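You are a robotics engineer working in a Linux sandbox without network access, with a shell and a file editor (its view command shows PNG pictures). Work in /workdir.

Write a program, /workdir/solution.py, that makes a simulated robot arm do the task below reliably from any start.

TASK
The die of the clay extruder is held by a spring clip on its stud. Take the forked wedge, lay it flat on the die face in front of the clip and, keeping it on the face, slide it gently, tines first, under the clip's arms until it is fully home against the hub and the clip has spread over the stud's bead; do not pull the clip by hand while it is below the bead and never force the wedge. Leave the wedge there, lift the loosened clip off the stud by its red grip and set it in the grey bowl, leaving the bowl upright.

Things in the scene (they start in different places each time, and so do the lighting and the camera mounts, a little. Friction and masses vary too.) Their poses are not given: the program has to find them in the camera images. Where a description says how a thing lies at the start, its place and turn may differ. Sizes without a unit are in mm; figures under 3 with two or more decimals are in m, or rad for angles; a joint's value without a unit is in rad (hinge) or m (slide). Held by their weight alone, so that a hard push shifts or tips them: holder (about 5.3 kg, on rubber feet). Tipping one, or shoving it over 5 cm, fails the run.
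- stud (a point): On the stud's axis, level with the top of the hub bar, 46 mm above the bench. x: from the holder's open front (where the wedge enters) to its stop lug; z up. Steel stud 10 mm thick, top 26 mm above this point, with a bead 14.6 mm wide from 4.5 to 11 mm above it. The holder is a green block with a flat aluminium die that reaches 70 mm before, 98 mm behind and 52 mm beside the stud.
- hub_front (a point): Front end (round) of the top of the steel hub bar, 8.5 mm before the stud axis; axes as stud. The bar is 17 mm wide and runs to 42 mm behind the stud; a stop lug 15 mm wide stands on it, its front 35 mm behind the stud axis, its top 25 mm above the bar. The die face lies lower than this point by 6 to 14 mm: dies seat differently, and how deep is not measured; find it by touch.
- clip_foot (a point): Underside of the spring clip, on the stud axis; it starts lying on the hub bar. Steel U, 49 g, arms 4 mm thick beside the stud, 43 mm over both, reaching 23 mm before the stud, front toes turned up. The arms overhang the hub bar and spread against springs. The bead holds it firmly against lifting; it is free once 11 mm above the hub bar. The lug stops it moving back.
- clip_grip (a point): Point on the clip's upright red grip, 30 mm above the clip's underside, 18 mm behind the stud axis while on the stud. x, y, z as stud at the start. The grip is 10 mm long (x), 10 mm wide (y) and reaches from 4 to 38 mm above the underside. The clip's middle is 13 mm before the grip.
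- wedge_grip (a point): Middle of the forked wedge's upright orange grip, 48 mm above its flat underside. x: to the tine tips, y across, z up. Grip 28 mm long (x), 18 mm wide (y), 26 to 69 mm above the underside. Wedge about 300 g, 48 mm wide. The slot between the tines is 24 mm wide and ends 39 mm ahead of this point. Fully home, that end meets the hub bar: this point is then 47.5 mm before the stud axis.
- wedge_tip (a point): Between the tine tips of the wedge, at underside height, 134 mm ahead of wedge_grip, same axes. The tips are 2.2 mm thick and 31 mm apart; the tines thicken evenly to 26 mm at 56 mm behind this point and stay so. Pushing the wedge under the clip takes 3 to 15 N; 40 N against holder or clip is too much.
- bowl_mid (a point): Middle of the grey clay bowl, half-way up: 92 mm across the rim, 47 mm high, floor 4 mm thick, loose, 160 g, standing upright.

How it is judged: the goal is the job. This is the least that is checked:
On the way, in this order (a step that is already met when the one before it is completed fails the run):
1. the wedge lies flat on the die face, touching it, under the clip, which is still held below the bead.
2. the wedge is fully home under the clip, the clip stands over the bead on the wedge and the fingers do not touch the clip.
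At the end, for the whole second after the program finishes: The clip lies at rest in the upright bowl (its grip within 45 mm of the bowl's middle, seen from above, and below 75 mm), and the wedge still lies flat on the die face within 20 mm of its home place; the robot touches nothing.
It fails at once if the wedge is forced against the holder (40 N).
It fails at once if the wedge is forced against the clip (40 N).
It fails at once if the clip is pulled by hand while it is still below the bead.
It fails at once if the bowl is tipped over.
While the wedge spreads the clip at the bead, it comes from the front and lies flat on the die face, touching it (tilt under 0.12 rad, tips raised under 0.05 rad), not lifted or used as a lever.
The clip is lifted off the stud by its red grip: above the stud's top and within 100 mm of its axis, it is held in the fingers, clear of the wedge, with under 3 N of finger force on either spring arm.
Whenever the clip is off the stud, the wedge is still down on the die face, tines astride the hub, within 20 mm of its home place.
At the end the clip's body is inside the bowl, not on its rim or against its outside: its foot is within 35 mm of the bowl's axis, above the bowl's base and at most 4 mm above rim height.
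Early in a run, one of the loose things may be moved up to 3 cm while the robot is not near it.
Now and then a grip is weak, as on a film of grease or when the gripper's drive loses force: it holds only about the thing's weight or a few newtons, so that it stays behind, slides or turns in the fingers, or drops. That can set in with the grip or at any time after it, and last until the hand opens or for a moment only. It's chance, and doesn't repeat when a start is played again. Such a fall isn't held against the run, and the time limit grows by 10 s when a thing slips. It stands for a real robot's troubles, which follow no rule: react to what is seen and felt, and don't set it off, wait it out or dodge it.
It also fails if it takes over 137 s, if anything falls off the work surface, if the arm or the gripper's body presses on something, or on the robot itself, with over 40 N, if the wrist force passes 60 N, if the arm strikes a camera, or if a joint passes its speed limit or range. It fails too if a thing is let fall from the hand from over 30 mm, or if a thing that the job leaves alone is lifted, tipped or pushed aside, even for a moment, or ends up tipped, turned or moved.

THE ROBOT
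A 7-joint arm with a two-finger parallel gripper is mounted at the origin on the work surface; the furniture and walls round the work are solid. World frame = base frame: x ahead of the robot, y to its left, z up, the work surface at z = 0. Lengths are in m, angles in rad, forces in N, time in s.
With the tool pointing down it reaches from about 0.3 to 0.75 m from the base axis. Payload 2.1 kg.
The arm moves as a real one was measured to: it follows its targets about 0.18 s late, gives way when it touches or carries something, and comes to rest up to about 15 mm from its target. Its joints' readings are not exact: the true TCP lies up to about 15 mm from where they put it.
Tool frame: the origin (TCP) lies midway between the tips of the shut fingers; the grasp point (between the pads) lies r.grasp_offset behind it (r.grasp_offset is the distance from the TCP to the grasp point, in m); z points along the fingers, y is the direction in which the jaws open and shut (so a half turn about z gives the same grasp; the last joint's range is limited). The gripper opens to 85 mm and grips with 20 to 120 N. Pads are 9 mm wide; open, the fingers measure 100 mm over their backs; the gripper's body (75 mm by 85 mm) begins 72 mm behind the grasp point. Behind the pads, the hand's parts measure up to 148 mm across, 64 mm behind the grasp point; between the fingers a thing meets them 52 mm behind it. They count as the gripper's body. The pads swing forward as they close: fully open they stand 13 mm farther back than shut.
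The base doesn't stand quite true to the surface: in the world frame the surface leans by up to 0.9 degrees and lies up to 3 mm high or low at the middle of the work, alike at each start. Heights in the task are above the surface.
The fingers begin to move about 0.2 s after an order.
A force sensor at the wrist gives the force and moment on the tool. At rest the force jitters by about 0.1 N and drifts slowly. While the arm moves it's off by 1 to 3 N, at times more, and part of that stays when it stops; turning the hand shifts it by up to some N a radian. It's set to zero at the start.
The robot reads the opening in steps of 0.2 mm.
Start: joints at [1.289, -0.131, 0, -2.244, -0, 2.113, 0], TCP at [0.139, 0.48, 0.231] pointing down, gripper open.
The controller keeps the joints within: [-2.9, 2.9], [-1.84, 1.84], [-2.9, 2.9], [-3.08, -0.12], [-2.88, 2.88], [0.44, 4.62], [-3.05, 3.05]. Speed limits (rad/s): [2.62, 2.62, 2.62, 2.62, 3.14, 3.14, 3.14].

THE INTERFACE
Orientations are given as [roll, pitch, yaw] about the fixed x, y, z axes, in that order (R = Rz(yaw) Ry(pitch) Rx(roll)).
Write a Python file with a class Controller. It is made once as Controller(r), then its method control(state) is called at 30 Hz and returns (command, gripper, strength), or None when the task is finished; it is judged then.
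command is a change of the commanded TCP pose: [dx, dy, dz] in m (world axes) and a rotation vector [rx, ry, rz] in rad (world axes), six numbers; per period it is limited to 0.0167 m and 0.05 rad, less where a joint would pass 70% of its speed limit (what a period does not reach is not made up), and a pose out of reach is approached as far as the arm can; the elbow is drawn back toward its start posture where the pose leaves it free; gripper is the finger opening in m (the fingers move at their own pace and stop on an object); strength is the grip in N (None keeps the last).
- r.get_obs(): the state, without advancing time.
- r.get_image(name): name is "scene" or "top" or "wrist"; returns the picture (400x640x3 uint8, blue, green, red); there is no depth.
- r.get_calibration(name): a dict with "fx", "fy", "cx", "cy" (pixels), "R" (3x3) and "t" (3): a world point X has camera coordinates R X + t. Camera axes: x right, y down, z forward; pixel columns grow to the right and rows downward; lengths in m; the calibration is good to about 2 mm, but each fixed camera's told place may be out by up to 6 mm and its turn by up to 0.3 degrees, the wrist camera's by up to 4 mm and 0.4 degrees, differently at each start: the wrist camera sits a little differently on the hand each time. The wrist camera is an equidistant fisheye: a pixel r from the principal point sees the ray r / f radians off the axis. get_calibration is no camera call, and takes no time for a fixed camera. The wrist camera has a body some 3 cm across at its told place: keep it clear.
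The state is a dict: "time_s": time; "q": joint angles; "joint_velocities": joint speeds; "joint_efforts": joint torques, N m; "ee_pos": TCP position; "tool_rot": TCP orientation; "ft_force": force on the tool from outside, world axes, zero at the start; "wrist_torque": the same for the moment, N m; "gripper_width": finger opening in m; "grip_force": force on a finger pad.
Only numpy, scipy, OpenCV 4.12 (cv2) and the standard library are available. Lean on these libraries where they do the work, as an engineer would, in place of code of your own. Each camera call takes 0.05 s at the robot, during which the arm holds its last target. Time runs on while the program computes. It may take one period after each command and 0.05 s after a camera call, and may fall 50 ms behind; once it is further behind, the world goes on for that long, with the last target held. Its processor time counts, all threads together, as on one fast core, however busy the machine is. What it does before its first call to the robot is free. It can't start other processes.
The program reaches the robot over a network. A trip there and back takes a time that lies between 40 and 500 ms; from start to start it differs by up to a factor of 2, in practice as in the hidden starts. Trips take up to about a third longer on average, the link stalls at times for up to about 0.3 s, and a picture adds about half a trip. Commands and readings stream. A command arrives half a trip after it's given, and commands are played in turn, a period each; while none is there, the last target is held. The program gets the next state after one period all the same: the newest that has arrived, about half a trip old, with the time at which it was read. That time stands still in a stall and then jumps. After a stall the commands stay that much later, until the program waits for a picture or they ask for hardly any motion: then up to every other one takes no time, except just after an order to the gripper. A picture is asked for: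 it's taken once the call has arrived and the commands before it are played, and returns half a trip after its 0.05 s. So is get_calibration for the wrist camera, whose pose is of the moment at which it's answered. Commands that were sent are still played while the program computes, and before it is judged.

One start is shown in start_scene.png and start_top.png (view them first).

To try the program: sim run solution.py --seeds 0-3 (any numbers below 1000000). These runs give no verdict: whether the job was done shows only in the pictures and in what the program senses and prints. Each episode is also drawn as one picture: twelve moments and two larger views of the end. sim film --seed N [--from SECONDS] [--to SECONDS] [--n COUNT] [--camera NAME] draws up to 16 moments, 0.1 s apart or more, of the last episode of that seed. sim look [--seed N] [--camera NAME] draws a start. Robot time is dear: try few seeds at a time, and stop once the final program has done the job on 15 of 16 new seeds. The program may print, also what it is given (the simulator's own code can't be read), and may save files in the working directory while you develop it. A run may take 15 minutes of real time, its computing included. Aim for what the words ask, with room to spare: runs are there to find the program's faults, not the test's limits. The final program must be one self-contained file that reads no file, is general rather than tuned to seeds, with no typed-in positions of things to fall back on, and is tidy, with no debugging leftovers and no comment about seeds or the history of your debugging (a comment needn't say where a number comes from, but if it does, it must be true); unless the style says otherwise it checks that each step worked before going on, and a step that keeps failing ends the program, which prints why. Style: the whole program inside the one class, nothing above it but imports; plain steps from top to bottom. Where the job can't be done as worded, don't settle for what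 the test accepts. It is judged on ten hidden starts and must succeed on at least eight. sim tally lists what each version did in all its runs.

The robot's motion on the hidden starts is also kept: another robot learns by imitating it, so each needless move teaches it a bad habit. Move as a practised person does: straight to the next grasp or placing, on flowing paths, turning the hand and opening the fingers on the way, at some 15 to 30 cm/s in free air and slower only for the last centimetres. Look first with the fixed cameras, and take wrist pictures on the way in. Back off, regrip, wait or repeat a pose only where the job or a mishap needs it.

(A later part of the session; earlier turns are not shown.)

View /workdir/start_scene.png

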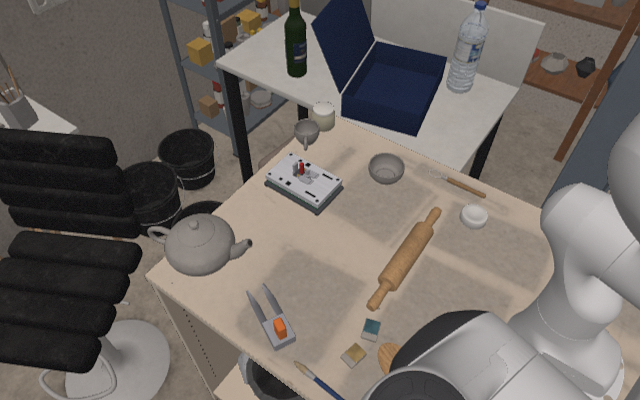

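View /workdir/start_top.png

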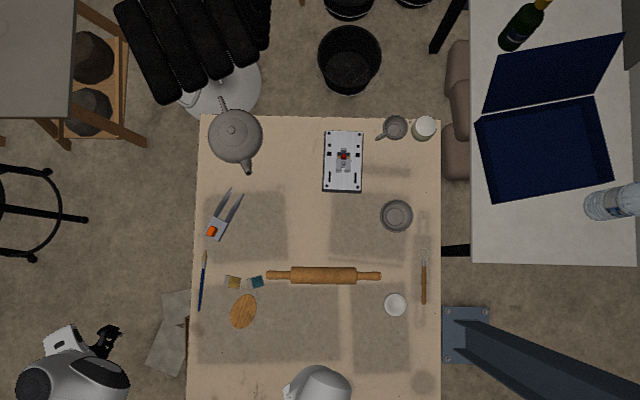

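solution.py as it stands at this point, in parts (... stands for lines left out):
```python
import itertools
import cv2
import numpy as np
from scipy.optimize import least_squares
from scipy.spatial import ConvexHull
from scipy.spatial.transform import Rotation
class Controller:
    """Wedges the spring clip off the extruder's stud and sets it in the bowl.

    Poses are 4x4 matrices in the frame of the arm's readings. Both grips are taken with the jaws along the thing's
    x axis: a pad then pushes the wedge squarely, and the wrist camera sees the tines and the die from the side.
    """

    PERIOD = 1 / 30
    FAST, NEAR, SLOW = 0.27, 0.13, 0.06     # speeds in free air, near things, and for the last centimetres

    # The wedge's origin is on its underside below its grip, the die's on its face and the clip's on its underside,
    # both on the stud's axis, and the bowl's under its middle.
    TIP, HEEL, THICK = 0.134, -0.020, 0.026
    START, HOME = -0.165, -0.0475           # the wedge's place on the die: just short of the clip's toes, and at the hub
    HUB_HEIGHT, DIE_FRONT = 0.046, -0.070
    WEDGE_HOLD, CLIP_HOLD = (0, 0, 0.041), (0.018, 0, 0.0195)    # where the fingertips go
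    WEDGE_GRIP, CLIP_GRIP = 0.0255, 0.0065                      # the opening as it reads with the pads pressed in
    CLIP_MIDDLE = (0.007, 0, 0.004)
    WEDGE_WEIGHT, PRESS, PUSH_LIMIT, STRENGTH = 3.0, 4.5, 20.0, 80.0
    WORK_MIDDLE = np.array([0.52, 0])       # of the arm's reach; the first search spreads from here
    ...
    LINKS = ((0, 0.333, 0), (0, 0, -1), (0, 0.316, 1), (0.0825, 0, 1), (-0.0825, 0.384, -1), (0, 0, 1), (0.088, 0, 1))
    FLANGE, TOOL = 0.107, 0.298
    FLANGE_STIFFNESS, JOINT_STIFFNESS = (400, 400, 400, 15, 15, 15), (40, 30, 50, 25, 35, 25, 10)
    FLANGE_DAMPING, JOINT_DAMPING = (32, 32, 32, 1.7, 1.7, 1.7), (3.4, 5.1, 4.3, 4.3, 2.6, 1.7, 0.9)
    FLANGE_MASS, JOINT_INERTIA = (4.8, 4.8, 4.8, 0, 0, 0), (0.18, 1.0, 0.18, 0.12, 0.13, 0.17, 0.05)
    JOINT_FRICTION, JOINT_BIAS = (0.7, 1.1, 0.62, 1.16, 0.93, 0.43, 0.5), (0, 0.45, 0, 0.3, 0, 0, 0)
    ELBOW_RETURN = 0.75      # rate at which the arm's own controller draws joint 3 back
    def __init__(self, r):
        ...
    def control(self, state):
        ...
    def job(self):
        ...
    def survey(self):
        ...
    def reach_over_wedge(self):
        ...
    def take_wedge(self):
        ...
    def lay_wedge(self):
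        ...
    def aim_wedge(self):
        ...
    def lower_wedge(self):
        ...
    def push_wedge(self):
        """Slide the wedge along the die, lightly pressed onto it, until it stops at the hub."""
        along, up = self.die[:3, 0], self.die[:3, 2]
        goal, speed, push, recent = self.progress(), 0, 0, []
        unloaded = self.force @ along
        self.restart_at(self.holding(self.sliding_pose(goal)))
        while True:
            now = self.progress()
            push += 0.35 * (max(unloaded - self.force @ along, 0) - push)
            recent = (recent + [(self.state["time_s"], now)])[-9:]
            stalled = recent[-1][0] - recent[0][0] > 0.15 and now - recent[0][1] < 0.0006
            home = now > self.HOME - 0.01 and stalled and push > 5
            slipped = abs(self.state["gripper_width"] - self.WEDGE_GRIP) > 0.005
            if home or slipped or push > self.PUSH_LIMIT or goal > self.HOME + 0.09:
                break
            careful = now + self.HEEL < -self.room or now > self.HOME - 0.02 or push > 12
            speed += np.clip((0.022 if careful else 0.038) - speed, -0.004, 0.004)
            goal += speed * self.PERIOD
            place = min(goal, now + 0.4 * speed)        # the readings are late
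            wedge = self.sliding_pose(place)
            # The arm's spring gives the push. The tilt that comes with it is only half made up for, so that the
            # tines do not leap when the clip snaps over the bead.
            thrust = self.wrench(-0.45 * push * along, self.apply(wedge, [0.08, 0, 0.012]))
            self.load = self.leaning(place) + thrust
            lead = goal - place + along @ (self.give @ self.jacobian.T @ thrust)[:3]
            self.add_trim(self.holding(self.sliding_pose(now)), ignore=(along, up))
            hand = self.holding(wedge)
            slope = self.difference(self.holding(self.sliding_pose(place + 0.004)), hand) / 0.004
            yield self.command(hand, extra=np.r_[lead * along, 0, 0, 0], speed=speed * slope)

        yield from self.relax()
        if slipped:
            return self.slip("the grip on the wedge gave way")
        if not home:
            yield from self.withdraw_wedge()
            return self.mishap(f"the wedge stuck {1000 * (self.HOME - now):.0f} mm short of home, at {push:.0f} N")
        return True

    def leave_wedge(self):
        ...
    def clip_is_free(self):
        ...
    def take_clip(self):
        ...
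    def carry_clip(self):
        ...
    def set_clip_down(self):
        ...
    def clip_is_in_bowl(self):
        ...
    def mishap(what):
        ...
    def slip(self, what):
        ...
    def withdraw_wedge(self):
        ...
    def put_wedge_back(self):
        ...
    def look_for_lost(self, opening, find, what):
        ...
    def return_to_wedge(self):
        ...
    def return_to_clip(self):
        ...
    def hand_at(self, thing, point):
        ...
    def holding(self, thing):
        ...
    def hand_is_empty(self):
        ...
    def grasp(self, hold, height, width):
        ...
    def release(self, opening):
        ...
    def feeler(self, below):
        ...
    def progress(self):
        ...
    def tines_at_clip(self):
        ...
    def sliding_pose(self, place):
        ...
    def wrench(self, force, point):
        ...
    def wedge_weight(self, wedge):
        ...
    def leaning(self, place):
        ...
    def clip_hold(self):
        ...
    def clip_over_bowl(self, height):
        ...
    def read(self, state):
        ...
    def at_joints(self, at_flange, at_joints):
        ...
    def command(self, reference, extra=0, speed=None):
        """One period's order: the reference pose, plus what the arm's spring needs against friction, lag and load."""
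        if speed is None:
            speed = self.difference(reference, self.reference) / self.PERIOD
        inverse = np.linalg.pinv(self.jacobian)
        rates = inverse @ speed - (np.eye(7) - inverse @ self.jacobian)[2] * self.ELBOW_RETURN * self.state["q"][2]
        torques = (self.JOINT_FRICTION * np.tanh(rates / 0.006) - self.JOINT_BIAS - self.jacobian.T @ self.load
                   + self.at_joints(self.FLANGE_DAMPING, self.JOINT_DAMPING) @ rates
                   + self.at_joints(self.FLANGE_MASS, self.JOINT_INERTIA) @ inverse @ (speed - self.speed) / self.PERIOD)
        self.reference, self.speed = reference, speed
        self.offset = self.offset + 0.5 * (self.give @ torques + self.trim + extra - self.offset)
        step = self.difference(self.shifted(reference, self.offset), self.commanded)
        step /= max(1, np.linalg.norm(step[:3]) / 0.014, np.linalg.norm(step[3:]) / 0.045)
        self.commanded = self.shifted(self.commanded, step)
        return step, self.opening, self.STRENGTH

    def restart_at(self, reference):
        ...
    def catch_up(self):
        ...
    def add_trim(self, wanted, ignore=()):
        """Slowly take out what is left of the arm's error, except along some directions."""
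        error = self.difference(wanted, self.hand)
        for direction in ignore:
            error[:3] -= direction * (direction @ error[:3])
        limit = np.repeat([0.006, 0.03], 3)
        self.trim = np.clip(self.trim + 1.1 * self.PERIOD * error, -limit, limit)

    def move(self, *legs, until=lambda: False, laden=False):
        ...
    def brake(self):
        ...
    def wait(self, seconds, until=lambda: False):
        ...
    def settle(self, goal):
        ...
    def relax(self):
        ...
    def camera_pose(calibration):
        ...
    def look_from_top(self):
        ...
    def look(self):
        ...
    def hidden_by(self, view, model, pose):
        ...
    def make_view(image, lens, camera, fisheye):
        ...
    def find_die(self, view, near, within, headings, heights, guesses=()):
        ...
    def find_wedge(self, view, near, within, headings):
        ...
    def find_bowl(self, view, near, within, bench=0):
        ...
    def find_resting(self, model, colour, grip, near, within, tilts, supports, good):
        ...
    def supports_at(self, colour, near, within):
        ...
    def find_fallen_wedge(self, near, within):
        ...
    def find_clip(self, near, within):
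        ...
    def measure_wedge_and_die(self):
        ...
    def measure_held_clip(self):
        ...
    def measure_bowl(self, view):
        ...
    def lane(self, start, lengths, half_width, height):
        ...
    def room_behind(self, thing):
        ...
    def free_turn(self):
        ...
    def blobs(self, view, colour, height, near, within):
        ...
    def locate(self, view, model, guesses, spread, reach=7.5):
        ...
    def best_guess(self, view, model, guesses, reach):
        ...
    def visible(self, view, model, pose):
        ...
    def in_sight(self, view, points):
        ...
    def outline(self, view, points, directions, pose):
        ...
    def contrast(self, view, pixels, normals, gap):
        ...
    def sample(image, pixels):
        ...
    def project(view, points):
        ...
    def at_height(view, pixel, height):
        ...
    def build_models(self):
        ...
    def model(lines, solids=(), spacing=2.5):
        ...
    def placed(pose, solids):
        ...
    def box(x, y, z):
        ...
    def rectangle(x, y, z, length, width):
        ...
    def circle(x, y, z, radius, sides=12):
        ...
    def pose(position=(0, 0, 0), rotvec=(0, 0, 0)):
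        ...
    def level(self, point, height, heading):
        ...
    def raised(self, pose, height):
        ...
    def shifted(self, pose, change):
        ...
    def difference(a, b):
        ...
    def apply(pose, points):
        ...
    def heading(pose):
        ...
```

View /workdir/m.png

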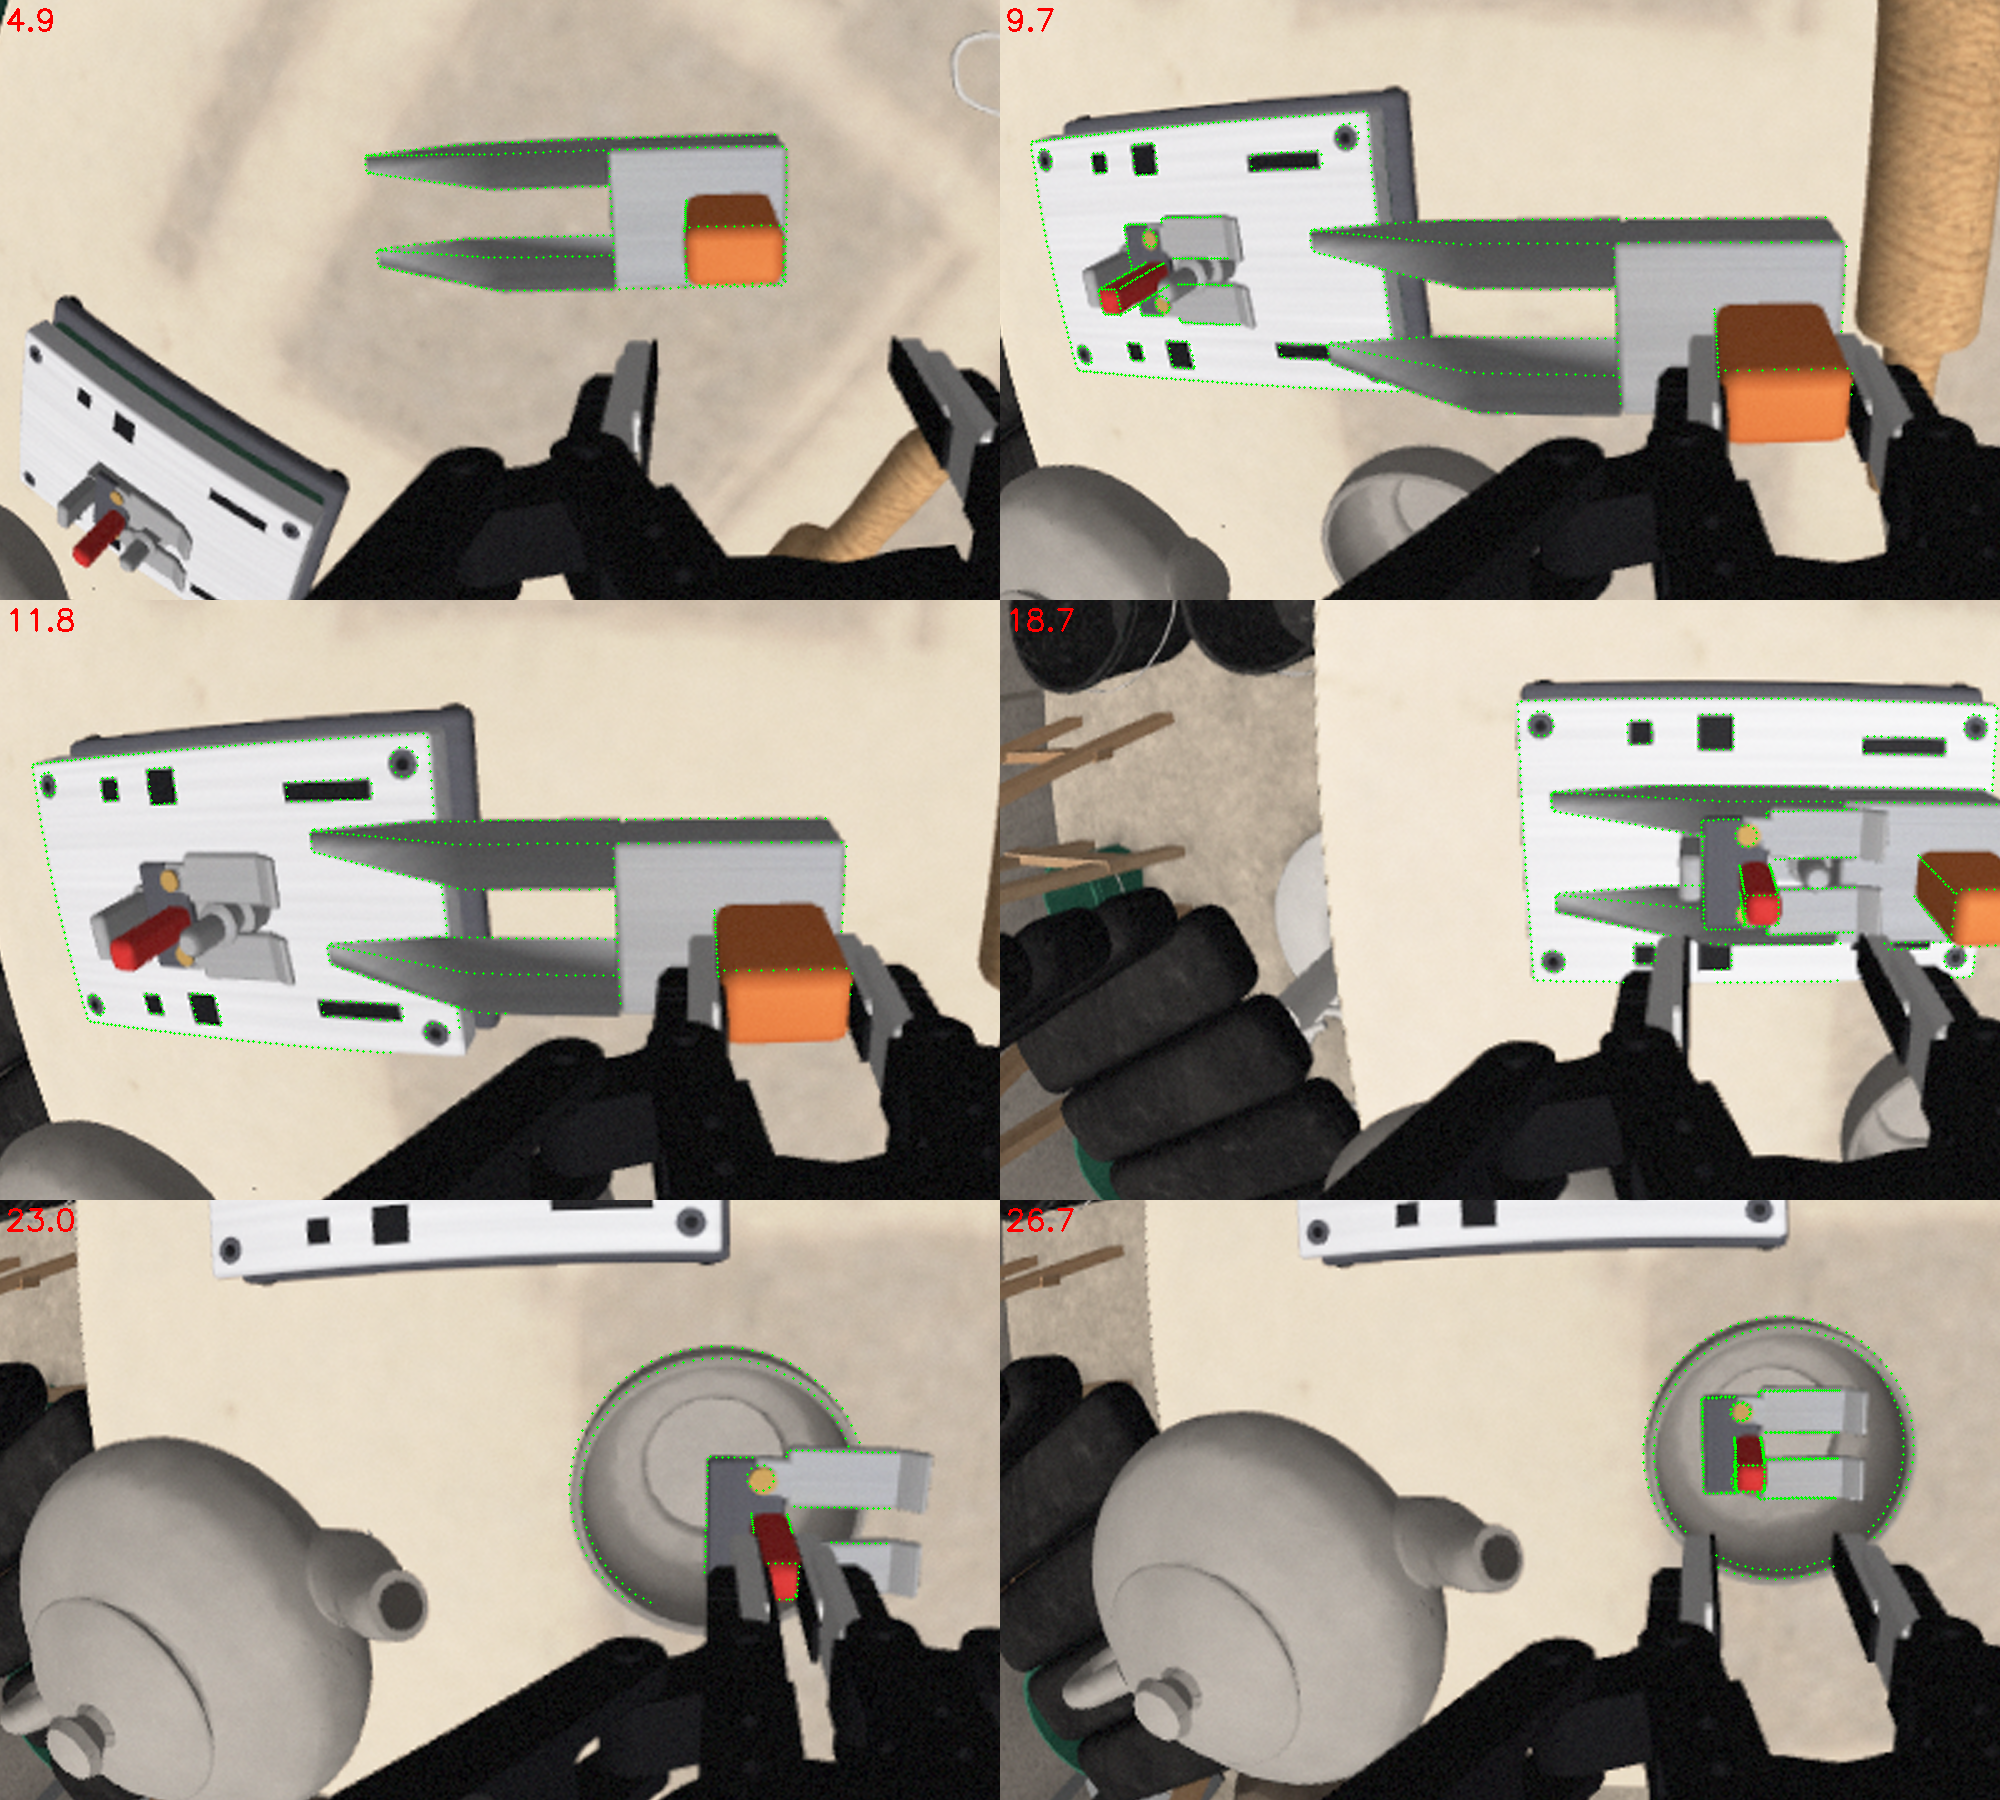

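```bash
cd /workdir && cat tunepush.py armsim.py; python3 - <<'E'
import pickle,glob,numpy as np
np.set_printoptions(linewidth=200,formatter={'float':lambda x:'%5.1f'%x})
for f in sorted(glob.glob('d/r_*.pk')):
    L,V,F=pickle.load(open(f,'rb'));P=[l for l in L if l['phase']=='push_wedge']
    if len(P)>200 or not P: P=P[:150]
    W=np.array([np.linalg.inv(l['die'])@l['hand']@l['inh'] for l in P]);ix=[np.argmin(abs(W[:,0,3]-x)) for x in(-.166,-.16,-.15,-.14,-.13,-.12,-.11,-.09,-.07,-.05)]
    d=P[0]['die'];Q=np.array([l['st']['q'] for l in P])
    print(f[4:-3].ljust(8),'tipy',(W@[.11,0,0,1])[ix,1]*1e3,'trim',np.array([P[i]['trim'][:3]@d[:3,1] for i in ix[1:7]])*1e3,'dq1,3,5,7',(Q[ix[5]]-Q[0])[[0,2,4,6]]*1e3,'q3 %.2f'%Q[0,2])
E
```

```text
from armsim import *
from multiprocessing import Pool
import sys
np.set_printoptions(precision=1,suppress=True,linewidth=200)
def trial(arg):
    P,seed=arg;rng=np.random.default_rng(seed);c=C(None);c.__dict__.update(P);c.mishap=lambda w:False
    a=Arm(.025,.045,np.array([0,rng.uniform(0,.4),0,rng.uniform(.35,.5),0,0,0]),1.08);hist=[];R=[];nd=int(rng.integers(8,15))
    def st():
        T=T_of(a.q)[0];return dict(time_s=len(hist)/30,q=a.q.copy(),ee_pos=T[:3,3],tool_rot=Ro.from_matrix(T[:3,:3]).as_euler('xyz'),ft_force=a.w[:3]+rng.normal(size=3)*.3,gripper_width=.0254,grip_force=80)
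    def go(g,n):
        for o in g:
            a.step(o[0],n);hist.append(st());c.read(hist[max(0,len(hist)-nd-1)])
    a.w=np.zeros(6);c.read(st());c.reference=c.commanded=c.hand
    c.die=c.level([rng.uniform(.49,.64),rng.uniform(-.1,.1)],.036,rng.uniform(-.3,.3));die=c.die@c.pose([0,0,rng.normal()*.001],[0,rng.normal()*.008,0]);Di=np.linalg.inv(die)
    c.in_hand=np.linalg.inv(c.hand_at(np.eye(4),c.WEDGE_HOLD));c.depth=rng.uniform(.006,.014);c.room=P.get('rm',.25);c.bench=0
    Fm=rng.uniform(8,16);x0=-.151+(c.depth-.0022)/.425;S=dict(snap=False)
    def ext(T,v):
        W=T@c.in_hand;w=np.zeros(6);loc=Di@W;x=loc[0,3]
        def add(f,p): w[:3]+=f;w[3:]+=np.cross(p-T[:3,3],f)
        vel=lambda p:v[:3]+np.cross(v[3:],p-T[:3,3])
        add(np.array([0,0,-3.]),c.apply(W,[.03,0,.015]));N=0
        for px in(.134,min(.134,max(-.02,-.07-x))):
            p=c.apply(W,[px,0,0]);z=c.apply(Di,p)[2]
            if z<0: n=max(0,-2e4*z-60*vel(p)[2]);N+=n;add(n*(die[:3,2]-.12*vel(p)/(np.linalg.norm(vel(p))+.003)),p)
        pc=c.apply(W,[-.017-x,0,.012]);u=(c.apply(Di,pc)[0]*0+x-x0)/.016;S['snap']|=u>1
        F=Fm*max(u,0) if not S['snap'] else 0
        add(-F*die[:3,0]-1.6*F*die[:3,2],pc);H=max(0,2e4*(x+.0475));add(-H*die[:3,0],c.apply(W,[.039,0,.005]))
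        R.append([len(hist)/30,x*1e3,loc[1,3]*1e3,c.apply(loc,[.134,0,0])[2]*1e3,*(Ro.from_matrix(loc[:3,:3]).as_euler('xyz')*1e3),N,F,H,(c.apply(W,[-.02,0,0])[2])*1e3]);return w
    front=c.holding(c.level(c.apply(c.die,[-.19,.005,0]),.07,c.heading(c.die)))
    go(c.move((front,.27)),3);a.ext=ext;c.load=c.wedge_weight(c.reference@c.in_hand);go(c.wait(1.5),3);R.clear()
    go(c.lower_wedge(),16);i0=len(R);t0=len(hist);go(c.push_wedge(),16);t=(len(hist)-t0)/30;go(c.wait(.3),16);R=np.array(R);Q=R[i0:]
    if P.get('show'): print(R[::64])
    return [t,Q[-1,1],np.abs(Q[:,2]).max(),Q[:,5].min(),Q[:,5].max(),Q[Q[:,8]>0,5].max(),Q[:,3].max(),(Q[:,7]==0).sum()/480*10,Q[:,7].max(),np.convolve(Q[:,9],np.ones(20)/20,'same').max(),Q[-1,9]]
if __name__=='__main__':
  print('time xend |y| pitchmin pitchmax pitch@bead tipz off(0.1s) N home Hend')
  with Pool(4) as p:
    for P in eval(sys.argv[1]):
        E=np.array(p.map(trial,[(P,s) for s in range(1 if P.get('show') else 8)]));print(P);print('  ',E.mean(0),'\n  ',E.min(0),'\n  ',E.max(0))
import numpy as np,pickle
from kin import *
from solution import Controller as C
Q0=np.array([1.289,-.131,0,-2.244,0,2.113,0]);FR=np.array([.75,1.15,.65,1.22,.98,.45,.52])
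def T_of(q):
    p,R,J=fk(q,.298);T=np.eye(4);T[:3,:3]=R;T[:3,3]=p;return T,J
c0=C.__new__(C)
class Arm:
    def __init__(s,alpha=.02,tau=.03,bias=np.zeros(7),ds=1,m1=.5,q=None):
        s.qd=Q0.copy();s.qf=Q0.copy();s.q=np.array([1.289,-.1321,0,-2.2429,0,2.1124,0]);s.v=np.zeros(7);s.goal=T_of(Q0)[0]
        s.alpha,s.tau,s.bias,s.ds,s.m1=alpha,tau,bias,ds,m1;s.f=np.zeros(7);s.ext=lambda T,v:np.zeros(6)
    def step(s,d,n=5):
        if d is not None:
            s.goal=c0.shifted(s.goal,d);J=T_of(s.qd)[1];s.qd=s.qd+s.alpha*(np.eye(7)-np.linalg.pinv(J)@J)@(-s.qd*np.eye(7)[2])
            for _ in range(2):
                T,J=T_of(s.qd);s.qd=s.qd+np.linalg.pinv(J)@C.difference(s.goal,T)
        Jf=fk(s.q,.107)[2];K=Jf.T@np.diag(C.FLANGE_STIFFNESS)@Jf+np.diag(C.JOINT_STIFFNESS);D=s.ds*(Jf.T@np.diag(C.FLANGE_DAMPING)@Jf+np.diag(C.JOINT_DAMPING))
        M=4*Jf[:3].T@Jf[:3]+np.diag([.15,.86,.15,.1,.11,.14,.04]);dt=1/30/n;A=np.linalg.inv(M+dt*D)
        T0,J=T_of(s.q);q0=s.q.copy()
        for _ in range(n):
            s.w=s.ext(c0.shifted(T0,J@(s.q-q0)),J@s.v);te=J.T@s.w
            s.qf=s.qf+(s.qd-s.qf)*(1-np.exp(-dt/s.tau));v=A@(M@s.v+dt*(K@(s.qf-s.q)+s.bias+te+s.f))
            for it in range(3):
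                for j in range(7):
                    fn=min(FR[j],max(-FR[j],s.f[j]-v[j]/(A[j,j]*dt)));v=v+A[:,j]*dt*(fn-s.f[j]);s.f[j]=fn
            s.v=v;s.q=s.q+dt*v
if __name__=='__main__':
    from scipy.optimize import least_squares
    np.set_printoptions(precision=3,suppress=True,linewidth=200)
    def data(f):
        if 'r_' in f: L=[(l['st'],l['cmd']) for l in pickle.load(open(f,'rb'))[0] if l['st']['gripper_width']>.04]
        else: L=[(l[0],C.pose(l[1],Ro.from_quat(l[2]).as_rotvec())) for l in pickle.load(open(f,'rb'))[0]]
        return L
    L=data('d/p2.pk')[:700]
    def run(L,x,nd):
        a=Arm(x[0],x[1],np.r_[0,x[2],0,x[3],0,x[4],0],x[5]);prev=T_of(L[0][0]['q'])[0];Q=[];tp=0
        for st,cmd in L:
            if st['time_s']-tp>.45:
                for k in range(12): a.step(None)
            tp=st['time_s'];a.step(C.difference(cmd,prev));prev=cmd;Q.append(a.q.copy())
        r=[]
        for i in range(nd,len(L)):
            st=L[i][0];slow=np.abs(st['joint_velocities'][[1,3,5]]).max()<.03 and np.allclose(L[i][1],L[i-nd-6][1])
            r.append(np.r_[C.difference(T_of(Q[i-nd])[0],T_of(st['q'])[0])*np.repeat([1e3,300],3)*(1 if slow else .2),(Q[i-nd]-st['q'])[2]*30])
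        return np.array(r)
    x0=np.array([.02,.04,0,0,0,1.])
    for nd in(9,10,11,12): print(nd,run(L,x0,nd).std(0))
    s=least_squares(lambda x:run(L,x,10).ravel(),x0,x_scale=[.01,.02,.2,.2,.05,.1],diff_step=None,loss='soft_l1',max_nfev=8,jac=lambda x:np.array([(run(L,x+d,10).ravel()-run(L,x-d,10).ravel())/2/d.sum() for d in np.diag([.003,.005,.05,.05,.02,.03])]).T)
    print(s.x,s.fun.reshape(-1,7).std(0),s.fun.reshape(-1,7).mean(0))
479_-79  tipy [  0.4  -0.1  -0.4  -0.4   0.6   0.8  -0.2  -0.8  -1.2  -1.4] trim [ -0.7  -0.8  -0.6  -0.6  -0.9  -1.2] dq1,3,5,7 [-220.2 233.1 134.0 -108.3] q3 -0.38
490_1    tipy [  1.0   0.5   0.2  -0.3  -0.0   0.8  -0.4  -0.7   0.5   0.9] trim [ -0.3  -1.0  -1.1  -0.7  -0.5   0.1] dq1,3,5,7 [ 42.8 -68.6 -80.2  29.7] q3 0.15
512_38   tipy [ -0.8  -0.5  -2.3  -1.0   1.0   2.0   1.8   0.7   0.2   0.5] trim [  0.3   0.9   1.6   1.6   0.5  -0.9] dq1,3,5,7 [ 89.7 -109.0 -76.8  45.4] q3 0.20
514_92   tipy [ -0.2  -0.1   0.3  -0.6  -1.0  -1.1  -0.7  -1.0   0.0   0.7] trim [ -0.4  -0.7  -0.6  -0.3   0.4   0.9] dq1,3,5,7 [-131.2 125.5  48.8 -56.1] q3 -0.24
515_74   tipy [  0.6   0.4  -0.9  -1.3  -1.7  -1.2  -0.1   2.0   2.2   0.7] trim [ -0.3  -0.6  -0.5   0.0   1.2   1.3] dq1,3,5,7 [-131.1 174.0 129.9 -79.0] q3 -0.34
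522_-57  tipy [  1.7   1.3   1.6   1.0   0.1  -1.6  -2.3  -0.5  -0.6  -1.0] trim [ -1.4  -1.8  -2.2  -2.4  -1.7  -0.6] dq1,3,5,7 [ -3.7  39.3   8.1  23.7] q3 -0.05
531_-72  tipy [  1.4  -0.1  -1.1  -1.7  -1.8  -1.7   0.2   2.6   2.8   1.8] trim [ -1.3  -1.2  -0.9  -0.4   0.8   1.0] dq1,3,5,7 [-146.3 188.7 118.6 -65.7] q3 -0.33
532_23   tipy [ -0.2   0.5  -0.8  -1.0  -0.8  -0.6  -0.3  -1.3   0.1   1.0] trim [ -0.1  -1.6  -1.7  -1.6  -1.2  -0.4] dq1,3,5,7 [ 55.6 -119.7 -37.9 -39.7] q3 0.21
547_-98  tipy [  1.7   0.9   0.4  -0.2  -0.2  -1.1  -1.8   1.5   2.1   0.9] trim [ -1.1  -1.3  -1.4  -1.4  -1.3  -0.4] dq1,3,5,7 [-141.8 205.5  87.1 -10.9] q3 -0.38
549_-90  tipy [  3.9   1.9   0.6  -0.4  -0.7  -0.2  -0.4  -0.4  -0.4  -0.4] trim [ -4.1  -4.5  -4.4  -4.1  -3.5   0.0] dq1,3,5,7 [ 27.8  -0.4 -21.5  26.5] q3 0.03
551_-31  tipy [  1.2   1.0  -0.9  -1.8  -1.1  -0.9  -1.6  -1.2  -1.0   0.8] trim [  0.3   0.3   0.7   1.5   1.5   1.6] dq1,3,5,7 [211.5 -241.2 -34.8 -12.4] q3 0.10
551_-62  tipy [ -2.3   0.6   2.1   3.0   3.8   2.8   1.1   1.5  -0.2  -0.4] trim [  1.6   1.0   0.1  -0.9  -2.8  -3.8] dq1,3,5,7 [ 11.8  27.9  -0.0  31.1] q3 -0.01
559_10   tipy [  0.7  -0.2  -0.2  -0.2  -0.3  -0.6   0.7   1.7   1.6   0.3] trim [ -0.3  -0.2   0.1   0.4   0.9   0.9] dq1,3,5,7 [-111.0 151.8  50.6  -3.8] q3 -0.25
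560_12   tipy [  0.6  -0.3  -1.0  -1.1  -1.3  -1.0   0.8   2.0   1.7   0.4] trim [ -0.8  -0.8  -0.5   0.1   0.5   0.5] dq1,3,5,7 [-103.0 131.7  61.7 -26.0] q3 -0.23
567_64   tipy [ -0.6   0.0   0.1   0.2   0.6   0.5  -0.6  -1.1   0.5   0.6] trim [ -0.2  -0.4  -0.5  -0.9  -1.3  -1.3] dq1,3,5,7 [ 40.8 -83.4 -13.5 -36.6] q3 0.13
569_54   tipy [ -0.9  -0.4  -1.4  -1.5  -1.5  -1.0   0.1  -0.4   0.2   0.5] trim [  0.1   0.2   0.5   0.7   1.0   1.2] dq1,3,5,7 [-71.0  38.4  28.9 -59.8] q3 -0.12
572_54   tipy [ -2.2  -0.2   1.4   2.0   1.8   0.8   0.3  -0.5   0.1   0.4] trim [  1.1   0.8   0.2  -0.3  -0.9  -1.1] dq1,3,5,7 [ 51.0 -57.0 -14.0   0.1] q3 0.12
581_-61  tipy [  0.2   0.8   1.1   1.2   1.1   0.9   0.3   0.2  -0.3   0.0] trim [ -0.7  -1.1  -1.4  -1.7  -1.9  -2.2] dq1,3,5,7 [ 30.3 -23.3  -9.5   8.5] q3 0.07
588_-20  tipy [  0.6  -0.2  -0.8  -1.2  -1.7  -2.4  -1.6  -0.5  -0.1  -0.2] trim [ -1.1  -1.1  -1.0  -0.7   0.5   1.3] dq1,3,5,7 [ -0.0   3.2   0.0   0.0] q3 -0.02
592_54   tipy [ -0.1   0.1   0.4   0.7   0.7   0.6   0.2   0.4   0.6   0.7] trim [ -0.3  -0.6  -0.8  -1.1  -1.5  -2.1] dq1,3,5,7 [ 12.9 -13.9  -1.1   0.0] q3 0.05
596_-30  tipy [  0.5  -0.3  -0.1  -0.0  -0.3  -0.6   0.1   0.6  -0.1  -1.0] trim [  0.1   0.1   0.0  -0.0   0.3   0.3] dq1,3,5,7 [-19.5  43.9   9.3  17.4] q3 -0.08
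597_30   tipy [  0.5  -0.4  -1.4  -1.9  -1.5  -0.7  -0.3  -0.2   0.1  -0.1] trim [ -1.2  -1.0  -0.5   0.3   0.9   1.0] dq1,3,5,7 [-111.8 103.3  25.4 -33.7] q3 -0.18
604_80   tipy [  0.3   1.4  -1.5  -2.3  -2.8  -2.9  -3.1  -2.1  -0.6   1.2] trim [ -0.3  -1.4  -1.0  -0.1   1.4   2.3] dq1,3,5,7 [ 31.3 -78.5  -3.4 -55.5] q3 0.14
605_-29  tipy [ -0.2  -0.3  -0.8  -0.9  -0.9  -0.3  -0.3  -1.5  -1.2  -1.6] trim [ -0.4  -0.4  -0.2   0.0   0.4   0.5] dq1,3,5,7 [-114.3  83.7  10.9 -43.4] q3 -0.16
```

```bash
cd /workdir && python3 - <<'E'
s=open('solution.py').read()
s=s.replace('''            self.add_trim(self.holding(self.sliding_pose(now)), ignore=(along, up))
''','''            if now > self.first + self.GATE:
                self.add_trim(self.holding(self.sliding_pose(now)), ignore=(along, up))
            side = self.die[:3, 1]
            aside = self.KP * side * (side @ (self.holding(self.sliding_pose(now)) - self.hand)[:3, 3]) * (now > self.first + self.GATE)
''').replace("extra=np.r_[lead * along, 0, 0, 0]","extra=np.r_[lead * along + aside, 0, 0, 0]").replace("        unloaded = self.force @ along\n","        unloaded = self.force @ along; self.first = goal\n").replace("1.1 * self.PERIOD","self.KI * self.PERIOD").replace("np.tanh(rates / 0.006)","np.tanh(rates / self.V0)").replace("    PERIOD = 1 / 30\n","    PERIOD = 1 / 30; GATE=-1; KP=0; KI=1.1; V0=.006\n")
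open('sx.py','w').write(s)
a=open('armsim.py').read().replace('from solution','from sx');open('armsimx.py','w').write(a)
t=open('tunepush.py').read().replace('from armsim ','from armsimx ')
t=t.replace("    go(c.lower_wedge(),16)","""    def aim():
        yield from c.wait(.15+nd/30);c.restart_at(c.hand);c.die=c.die@c.pose([0,sh,0]);return True
    sh=rng.normal()*.002;c.die=c.die@c.pose([0,-sh,0]);c.aim_wedge=aim
    import armsimx;armsimx.FR=np.array([.75,1.15,.65,1.22,.98,.45,.52])*rng.uniform(.8,1.15,7)
    go(c.lower_wedge(),16)""")
t=t.replace("np.abs(Q[:,2]).max()","np.abs((Q[:,2]+.11*Q[:,6])[(Q[:,1]>-140)&(Q[:,1]<-108)]).max()").replace("else 8)","else 24)").replace("'\\n  ',E.min(0),","")
open('tunepushx.py','w').write(t)
E
nproc; time python3 tunepushx.py "[{},dict(GATE=.003),dict(GATE=.003,KP=.4),dict(GATE=.003,KP=.7),dict(GATE=.003,KP=.4,KI=1.6),dict(GATE=.003,KP=.4,KI=.7),dict(GATE=.003,KP=.4,V0=.015),dict(KP=.4,KI=.7)]"
```

```text
4
time xend |y| pitchmin pitchmax pitch@bead tipz off(0.1s) N home Hend
{}
   [  4.4 -47.3   2.  -16.9  24.9  24.8   5.    3.5  27.4   8.5   3.4] 
   [  4.6 -47.2   5.6   5.9  46.6  46.6   8.8   5.3  35.1  10.3   5.4]
{'GATE': 0.003}
   [  4.4 -47.3   1.7 -17.   24.4  24.3   5.    3.5  27.3   8.5   3.4] 
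   [  4.6 -47.2   3.9   6.   46.4  46.4   8.7   5.4  35.2  10.2   5.4]
{'GATE': 0.003, 'KP': 0.4}
   [  4.4 -47.3   1.6 -17.1  24.5  24.3   5.    3.5  27.3   8.5   3.3] 
   [  4.6 -47.2   3.6   6.   46.3  46.3   8.7   5.4  35.1  10.3   5.4]
{'GATE': 0.003, 'KP': 0.7}
   [  4.4 -47.3   1.6 -17.   24.5  24.3   5.    3.5  27.3   8.6   3.3] 
   [  4.6 -47.2   3.4   6.   46.2  46.2   8.7   5.4  35.1  10.3   5.4]
{'GATE': 0.003, 'KP': 0.4, 'KI': 1.6}
   [  4.4 -47.3   1.6 -21.9  27.   23.4   5.4   3.6  27.2   8.6   3.4] 
   [  4.6 -47.2   3.3   3.4  53.2  44.9  10.4   5.3  34.9  10.2   5.3]
{'GATE': 0.003, 'KP': 0.4, 'KI': 0.7}
   [  4.4 -47.3   1.6 -12.1  26.   25.8   4.8   3.4  27.4   8.5   3.3] 
   [  4.6 -47.2   3.6   8.1  49.8  49.8   8.1   5.4  35.6  10.    5.5]
{'GATE': 0.003, 'KP': 0.4, 'V0': 0.015}
   [  4.4 -47.3   1.6 -17.5  24.3  24.    5.    3.5  27.4   8.6   3.5] 
   [  4.5 -47.2   3.2   4.9  45.6  45.6   8.7   5.3  35.1  10.1   5.3]
{'KP': 0.4, 'KI': 0.7}
   [  4.4 -47.3   1.7 -11.8  26.4  26.3   4.7   3.4  27.4   8.5   3.3] 
   [  4.6 -47.2   4.8   8.2  50.   50.    8.1   5.4  35.6  10.    5.5]

real	1m11.557s
user	4m37.068s
sys	0m0.238s
```

```bash
cd /workdir && python3 - <<'E'
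s=open('solution.py').read()
def rep(a,b,n=1):
    global s
    assert s.count(a)==n,a
    s=s.replace(a,b)
rep('''        along, up = self.die[:3, 0], self.die[:3, 2]
        goal, speed, push, recent = self.progress(), 0, 0, []
''','''        along, across, up = self.die[:3, :3].T
        start = goal = self.progress()
        speed, push, steer, recent = 0, 0, 0, []
''')
rep('''            self.add_trim(self.holding(self.sliding_pose(now)), ignore=(along, up))
''','''            if now > start + 0.003:     # keep to the middle, or one tine may miss the clip and cock it on the bead
                centred = self.holding(self.sliding_pose(now))
                self.add_trim(centred, ignore=(along, up))
                steer = 0.5 * across @ (centred - self.hand)[:3, 3]
''')
rep("extra=np.r_[lead * along, 0, 0, 0]","extra=np.r_[lead * along + steer * across, 0, 0, 0]")
open('solution.py','w').write(s)
E
sed -n 1,300p solution.py; python3 -m pyflakes solution.py; awk 'length>135' solution.py | wc -l
```

```text
import itertools

import cv2
import numpy as np
from scipy.optimize import least_squares
from scipy.spatial import ConvexHull
from scipy.spatial.transform import Rotation


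class Controller:
    """Wedges the spring clip off the extruder's stud and sets it in the bowl.

    Poses are 4x4 matrices in the frame of the arm's readings. Both grips are taken with the jaws along the thing's
    x axis: a pad then pushes the wedge squarely, and the wrist camera sees the tines and the die from the side.
    """

    PERIOD = 1 / 30
    FAST, NEAR, SLOW = 0.27, 0.13, 0.06     # speeds in free air, near things, and for the last centimetres

    # The wedge's origin is on its underside below its grip, the die's on its face and the clip's on its underside,
    # both on the stud's axis, and the bowl's under its middle.
    TIP, HEEL, THICK = 0.134, -0.020, 0.026
    START, HOME = -0.165, -0.0475           # the wedge's place on the die: just short of the clip's toes, and at the hub
    HUB_HEIGHT, DIE_FRONT = 0.046, -0.070
    WEDGE_HOLD, CLIP_HOLD = (0, 0, 0.041), (0.018, 0, 0.0195)    # where the fingertips go
    WEDGE_GRIP, CLIP_GRIP = 0.0255, 0.0065                      # the opening as it reads with the pads pressed in
    CLIP_MIDDLE = (0.007, 0, 0.004)
    WEDGE_WEIGHT, PRESS, PUSH_LIMIT, STRENGTH = 3.0, 4.5, 20.0, 80.0
    WORK_MIDDLE = np.array([0.52, 0])       # of the arm's reach; the first search spreads from here

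    # The arm as a spring: its links (a, d, quarter turns of twist), stiffness, damping and joint friction.
    LINKS = ((0, 0.333, 0), (0, 0, -1), (0, 0.316, 1), (0.0825, 0, 1), (-0.0825, 0.384, -1), (0, 0, 1), (0.088, 0, 1))
    FLANGE, TOOL = 0.107, 0.298
    FLANGE_STIFFNESS, JOINT_STIFFNESS = (400, 400, 400, 15, 15, 15), (40, 30, 50, 25, 35, 25, 10)
    FLANGE_DAMPING, JOINT_DAMPING = (32, 32, 32, 1.7, 1.7, 1.7), (3.4, 5.1, 4.3, 4.3, 2.6, 1.7, 0.9)
    FLANGE_MASS, JOINT_INERTIA = (4.8, 4.8, 4.8, 0, 0, 0), (0.18, 1.0, 0.18, 0.12, 0.13, 0.17, 0.05)
    JOINT_FRICTION, JOINT_BIAS = (0.7, 1.1, 0.62, 1.16, 0.93, 0.43, 0.5), (0, 0.45, 0, 0.3, 0, 0, 0)
    ELBOW_RETURN = 0.75      # rate at which the arm's own controller draws joint 3 back

    def __init__(self, r):
        self.robot = r
        self.build_models()
        self.opening, self.gripping, self.mount_checked, self.depth = 0.085, False, False, None
        self.offset, self.trim, self.speed, self.load = np.zeros((4, 6))
        self.steps = self.job()

    def control(self, state):
        self.read(state)
        try:
            return next(self.steps, None)
        except RuntimeError as reason:
            print("Stopped:", reason)
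            return None

    # ------------------------------------------------------------------ the job

    def job(self):
        self.survey()
        yield from self.reach_over_wedge()

        for _ in range(5):
            if (yield from self.take_wedge()) and (yield from self.lay_wedge()) and (yield from self.push_wedge()):
                yield from self.leave_wedge()
                if self.clip_is_free():
                    break
            if not self.gripping:
                yield from self.return_to_wedge()
        else:
            raise RuntimeError("the wedge could not be brought home under the clip")

        for _ in range(5):
            if (yield from self.take_clip()) and (yield from self.carry_clip()):
                yield from self.set_clip_down()
            else:
                yield from self.return_to_clip()
            if self.clip_is_in_bowl():
                print("Done: the clip is in the bowl.")
                return
        raise RuntimeError("the clip could not be brought into the bowl")

    def survey(self):
        """Find the holder, the wedge and the bowl in the top picture."""
        self.reference = self.commanded = self.hand
        self.wrist_lens = self.robot.get_calibration("wrist")
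        self.mount = np.linalg.inv(self.hand) @ self.camera_pose(self.wrist_lens)
        self.top = self.look_from_top()
        self.die = self.find_die(self.top, self.WORK_MIDDLE, 0.35, np.arange(-1.5, 1.5, 0.06), [0.036])
        self.wedge = self.find_wedge(self.top, self.WORK_MIDDLE, 0.42, np.arange(-np.pi, np.pi, 0.06))
        self.bowl = self.find_bowl(self.top, self.WORK_MIDDLE, 0.34)
        for name, pose in (("holder", self.die), ("wedge", self.wedge), ("bowl", self.bowl)):
            if pose is None:
                raise RuntimeError(f"the {name} is not to be seen from the top camera")
        self.room = self.room_behind(self.die)
        self.bowl_from_die = self.bowl[:3, 3] - self.die[:3, 3]
        self.turn = self.free_turn()

    def reach_over_wedge(self):
        """Move over the wedge and measure it with the wrist camera."""
        above = self.raised(self.hand_at(self.wedge, self.WEDGE_HOLD), 0.07)
        halfway = self.shifted(self.hand, self.difference(above, self.hand) / 2)
        halfway[:2, 3] *= max(1, 0.36 / np.linalg.norm(halfway[:2, 3]))      # keeps clear of the arm's own base
        self.opening = 0.055
        yield from self.move((halfway, self.FAST), (above, self.FAST))
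        yield from self.look()
        wedge = self.find_wedge(self.view, self.wedge[:3, 3], 0.08, self.heading(self.wedge) + np.arange(-0.6, 0.6, 0.03))
        if wedge is None:
            raise RuntimeError("the wedge is not to be seen from above it")
        self.wedge = self.wedge_rest = wedge
        self.bench = wedge[2, 3]

    def take_wedge(self):
        if not self.gripping:
            self.gripping = yield from self.grasp(self.hand_at(self.wedge, self.WEDGE_HOLD), 0.042, self.WEDGE_GRIP)
            self.in_hand = np.linalg.inv(self.hand) @ self.wedge
            self.in_hand[1, 3] = 0       # the jaws centre the grip
        return self.gripping

    def lay_wedge(self):
        """Carry the wedge to the holder's front, look at both, and lower it until it is felt on the die."""
        if self.tines_at_clip():
            yield from self.move((self.holding(self.sliding_pose(self.progress())), self.SLOW), laden=True)
            yield from self.look()
            self.measure_wedge_and_die()
            return True

        wedge = self.hand @ self.in_hand
        front = self.level(self.apply(self.die, [-0.05 - self.TIP, 0, 0]), self.bench + 0.072, self.heading(self.die))
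        # Draw it back as it rises, where there is room: its tines may lie under something.
        behind = -self.apply(np.linalg.inv(wedge), front[:3, 3])[0]
        back = np.clip(min(behind, self.room_behind(wedge) + self.HEEL - 0.045), 0, 0.05)
        clear = self.raised(wedge @ self.pose([-back, 0, 0]), 0.025)
        aloft = self.level(clear[:3, 3], max(clear[2, 3], front[2, 3]), self.heading(clear))
        legs = (self.holding(clear), self.NEAR), (self.holding(aloft), self.FAST), (self.holding(front), self.FAST)
        yield from self.move(*legs, until=self.hand_is_empty, laden=True)
        return (yield from self.aim_wedge()) and (yield from self.lower_wedge())

    def aim_wedge(self):
        """Measure the held wedge and the die in one picture. A wedge that sits badly is put back, to be taken anew."""
        if not self.hand_is_empty():
            yield from self.look()
        if self.hand_is_empty():
            return self.slip("the wedge slipped out of the fingers")
        if not self.measure_wedge_and_die():
            yield from self.put_wedge_back()
            return self.slip("the wedge had slid or turned in the fingers")
        return True

    def lower_wedge(self):
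        """Set the tines down in front of the clip's toes, check the aim, and lean on them until the die is felt."""
        hand = self.holding(self.sliding_pose(self.START))
        touching = self.feeler(below=hand[2, 3] + 0.012)
        legs = (self.raised(hand, 0.018), self.NEAR), (self.raised(hand, 0.006), self.SLOW), (self.raised(hand, -0.001), 0.03)
        yield from self.move(*legs, laden=True)
        self.load = self.leaning(self.START)
        yield from self.wait(0.1)
        if not (yield from self.aim_wedge()):
            return False
        if (yield from self.move((self.raised(self.hand, -0.015), 0.015), until=lambda: touching() or self.hand_is_empty())):
            return self.mishap("the wedge was not felt on the die")
        if self.hand_is_empty():
            return self.slip("the wedge slipped out over the die")
        tips = self.apply(np.linalg.inv(self.die) @ self.hand @ self.in_hand, [self.TIP, 0, 0])
        self.die = self.raised(self.die, tips[2])
        return True

    def push_wedge(self):
        """Slide the wedge along the die, lightly pressed onto it, until it stops at the hub."""
        along, across, up = self.die[:3, :3].T
        start = goal = self.progress()
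        speed, push, steer, recent = 0, 0, 0, []
        unloaded = self.force @ along
        self.restart_at(self.holding(self.sliding_pose(goal)))
        while True:
            now = self.progress()
            push += 0.35 * (max(unloaded - self.force @ along, 0) - push)
            recent = (recent + [(self.state["time_s"], now)])[-9:]
            stalled = recent[-1][0] - recent[0][0] > 0.15 and now - recent[0][1] < 0.0006
            home = now > self.HOME - 0.01 and stalled and push > 5
            slipped = abs(self.state["gripper_width"] - self.WEDGE_GRIP) > 0.005
            if home or slipped or push > self.PUSH_LIMIT or goal > self.HOME + 0.09:
                break
            careful = now + self.HEEL < -self.room or now > self.HOME - 0.02 or push > 12
            speed += np.clip((0.022 if careful else 0.038) - speed, -0.004, 0.004)
            goal += speed * self.PERIOD
            place = min(goal, now + 0.4 * speed)        # the readings are late
            wedge = self.sliding_pose(place)
            # The arm's spring gives the push. The tilt that comes with it is only half made up for, so that the
            # tines do not leap when the clip snaps over the bead.
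            thrust = self.wrench(-0.45 * push * along, self.apply(wedge, [0.08, 0, 0.012]))
            self.load = self.leaning(place) + thrust
            lead = goal - place + along @ (self.give @ self.jacobian.T @ thrust)[:3]
            if now > start + 0.003:     # keep to the middle, or one tine may miss the clip and cock it on the bead
                centred = self.holding(self.sliding_pose(now))
                self.add_trim(centred, ignore=(along, up))
                steer = 0.5 * across @ (centred - self.hand)[:3, 3]
            hand = self.holding(wedge)
            slope = self.difference(self.holding(self.sliding_pose(place + 0.004)), hand) / 0.004
            yield self.command(hand, extra=np.r_[lead * along + steer * across, 0, 0, 0], speed=speed * slope)

        yield from self.relax()
        if slipped:
            return self.slip("the grip on the wedge gave way")
        if not home:
            yield from self.withdraw_wedge()
            return self.mishap(f"the wedge stuck {1000 * (self.HOME - now):.0f} mm short of home, at {push:.0f} N")
        return True

    def leave_wedge(self):
        """Let go of the wedge, move over the clip's grip and look."""
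        self.last_seen = self.hand[:3, 3]
        yield from self.release(0.04)
        above = self.raised(self.hand_at(self.die, self.CLIP_HOLD), self.THICK + 0.04)
        yield from self.move((self.raised(self.hand, 0.05), self.NEAR), (above, self.NEAR))
        self.opening = 0.028
        yield from self.look()

    def clip_is_free(self):
        """Whether the last picture shows the wedge flat and home, and the clip standing on it above the bead."""
        home, on_wedge = self.pose([self.HOME, 0, 0]), self.pose([0, 0, self.THICK])
        view = self.hidden_by(self.view, self.wedge_model, self.die @ home)
        die, found = self.locate(view, self.die_model, [self.die], [0.005] * 3 + [0.02] * 3)
        if found < 0.4:
            raise RuntimeError("the die is not to be seen from above it")
        self.die = die
        view = self.hidden_by(self.view, self.clip_model, die @ on_wedge)
        wedge, found = self.locate(view, self.wedge_model, [die @ home @ self.pose([-x, 0, 0]) for x in np.arange(0, 0.02, 0.004)],
                                   [0.004, 0.003, 1e-4, 1e-3, 1e-3, 0.04], reach=3)
        if found < 0.4 or self.apply(np.linalg.inv(die), wedge[:3, 3])[0] < self.HOME - 0.003:
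            return self.mishap("the wedge is not seen to be home")
        self.bench = die[2, 3] + self.depth - self.HUB_HEIGHT
        self.clip, found = self.locate(self.view, self.clip_model, [die @ self.pose([0, 0, z]) for z in (self.depth, self.THICK)],
                                       [0.002, 0.001, 0.001, 0.01, 0.02, 0.05], reach=1.5)
        if found < 0.4 or self.apply(np.linalg.inv(die), self.clip[:3, 3])[2] < self.THICK - 0.004:
            return self.mishap("the clip is not seen to stand on the wedge")
        return True

    def take_clip(self):
        hold = self.clip_hold()
        self.in_hand = np.linalg.inv(hold) @ self.clip
        if np.linalg.norm((hold - self.hand)[:2, 3]) > 0.02:
            yield from self.move((self.raised(hold, max(0.05, self.hand[2, 3] - hold[2, 3])), self.FAST))
        self.gripping = yield from self.grasp(hold, 0.028, self.CLIP_GRIP)
        return self.gripping

    def carry_clip(self):
        """Lift the clip straight up until it clears the wedge's grip, carry it over the bowl and look."""
        self.bowl = self.level(self.die[:3, 3] + self.bowl_from_die, self.bench, 0)
        lifted = self.raised(self.hand, max(0.03, self.die[2, 3] + 0.11 - self.hand[2, 3]))
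        above = self.clip_over_bowl(0.075)
        across = self.shifted(lifted, self.difference(above, lifted) * [0.6, 0.6, 0, 0.6, 0.6, 0.6])
        legs = (self.raised(self.hand, 0.02), self.SLOW), (lifted, self.NEAR), (across, self.FAST), (above, self.FAST)
        if (yield from self.move(*legs, until=self.hand_is_empty)):
            yield from self.look()
        if self.hand_is_empty():
            return self.slip("the clip slipped out on the way")
        self.measure_held_clip()
        for _ in range(3):
            if self.measure_bowl(self.hidden_by(self.view, self.clip_model, self.hand @ self.in_hand)):
                return True
            yield from self.move((self.raised(self.hand, 0.04), self.NEAR))
            yield from self.look()
        raise RuntimeError("the bowl is not to be seen from above it")

    def set_clip_down(self):
        """Lower the clip until it is felt in the bowl, let go, rise and look."""
        legs = (self.clip_over_bowl(0.058), self.NEAR), (self.clip_over_bowl(0.036), self.NEAR), (self.clip_over_bowl(0.018), 0.028)
        yield from self.move(*legs, until=self.feeler(below=self.clip_over_bowl(0.05)[2, 3]))
        yield from self.relax()
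        yield from self.release(0.028)
        yield from self.move((self.raised(self.hand, 0.075), self.NEAR))
        yield from self.look()
        self.measure_bowl(self.view)
        self.clip = self.find_clip(self.bowl[:3, 3], 0.12)
        if self.clip is None:
            raise RuntimeError("the clip is not to be seen after it was set down")

    def clip_is_in_bowl(self):
        middle = self.apply(self.clip, self.CLIP_MIDDLE) - self.bowl[:3, 3]
        return np.linalg.norm(middle[:2]) < 0.025 and middle[2] < 0.055

    # ------------------------------------------------------------------ after a mishap

    @staticmethod
    def mishap(what):
        print("Mishap:", what)
        return False

    def slip(self, what):
        self.gripping, self.last_seen = False, self.hand[:3, 3]
        return self.mishap(what)

    def withdraw_wedge(self):
        """Draw the tines right out, so that both can get under the clip's arms again."""
        legs = [(self.holding(self.sliding_pose(place)), 0.04) for place in np.linspace(self.progress(), self.START, 6)[1:]]
        if not (yield from self.move(*legs, until=lambda: self.force @ self.die[:3, 0] > 0.75 * self.PUSH_LIMIT, laden=True)):
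            yield from self.relax()
            raise RuntimeError("the wedge is jammed under the clip")
        yield from self.wait(0.5)

    def put_wedge_back(self):
6
```

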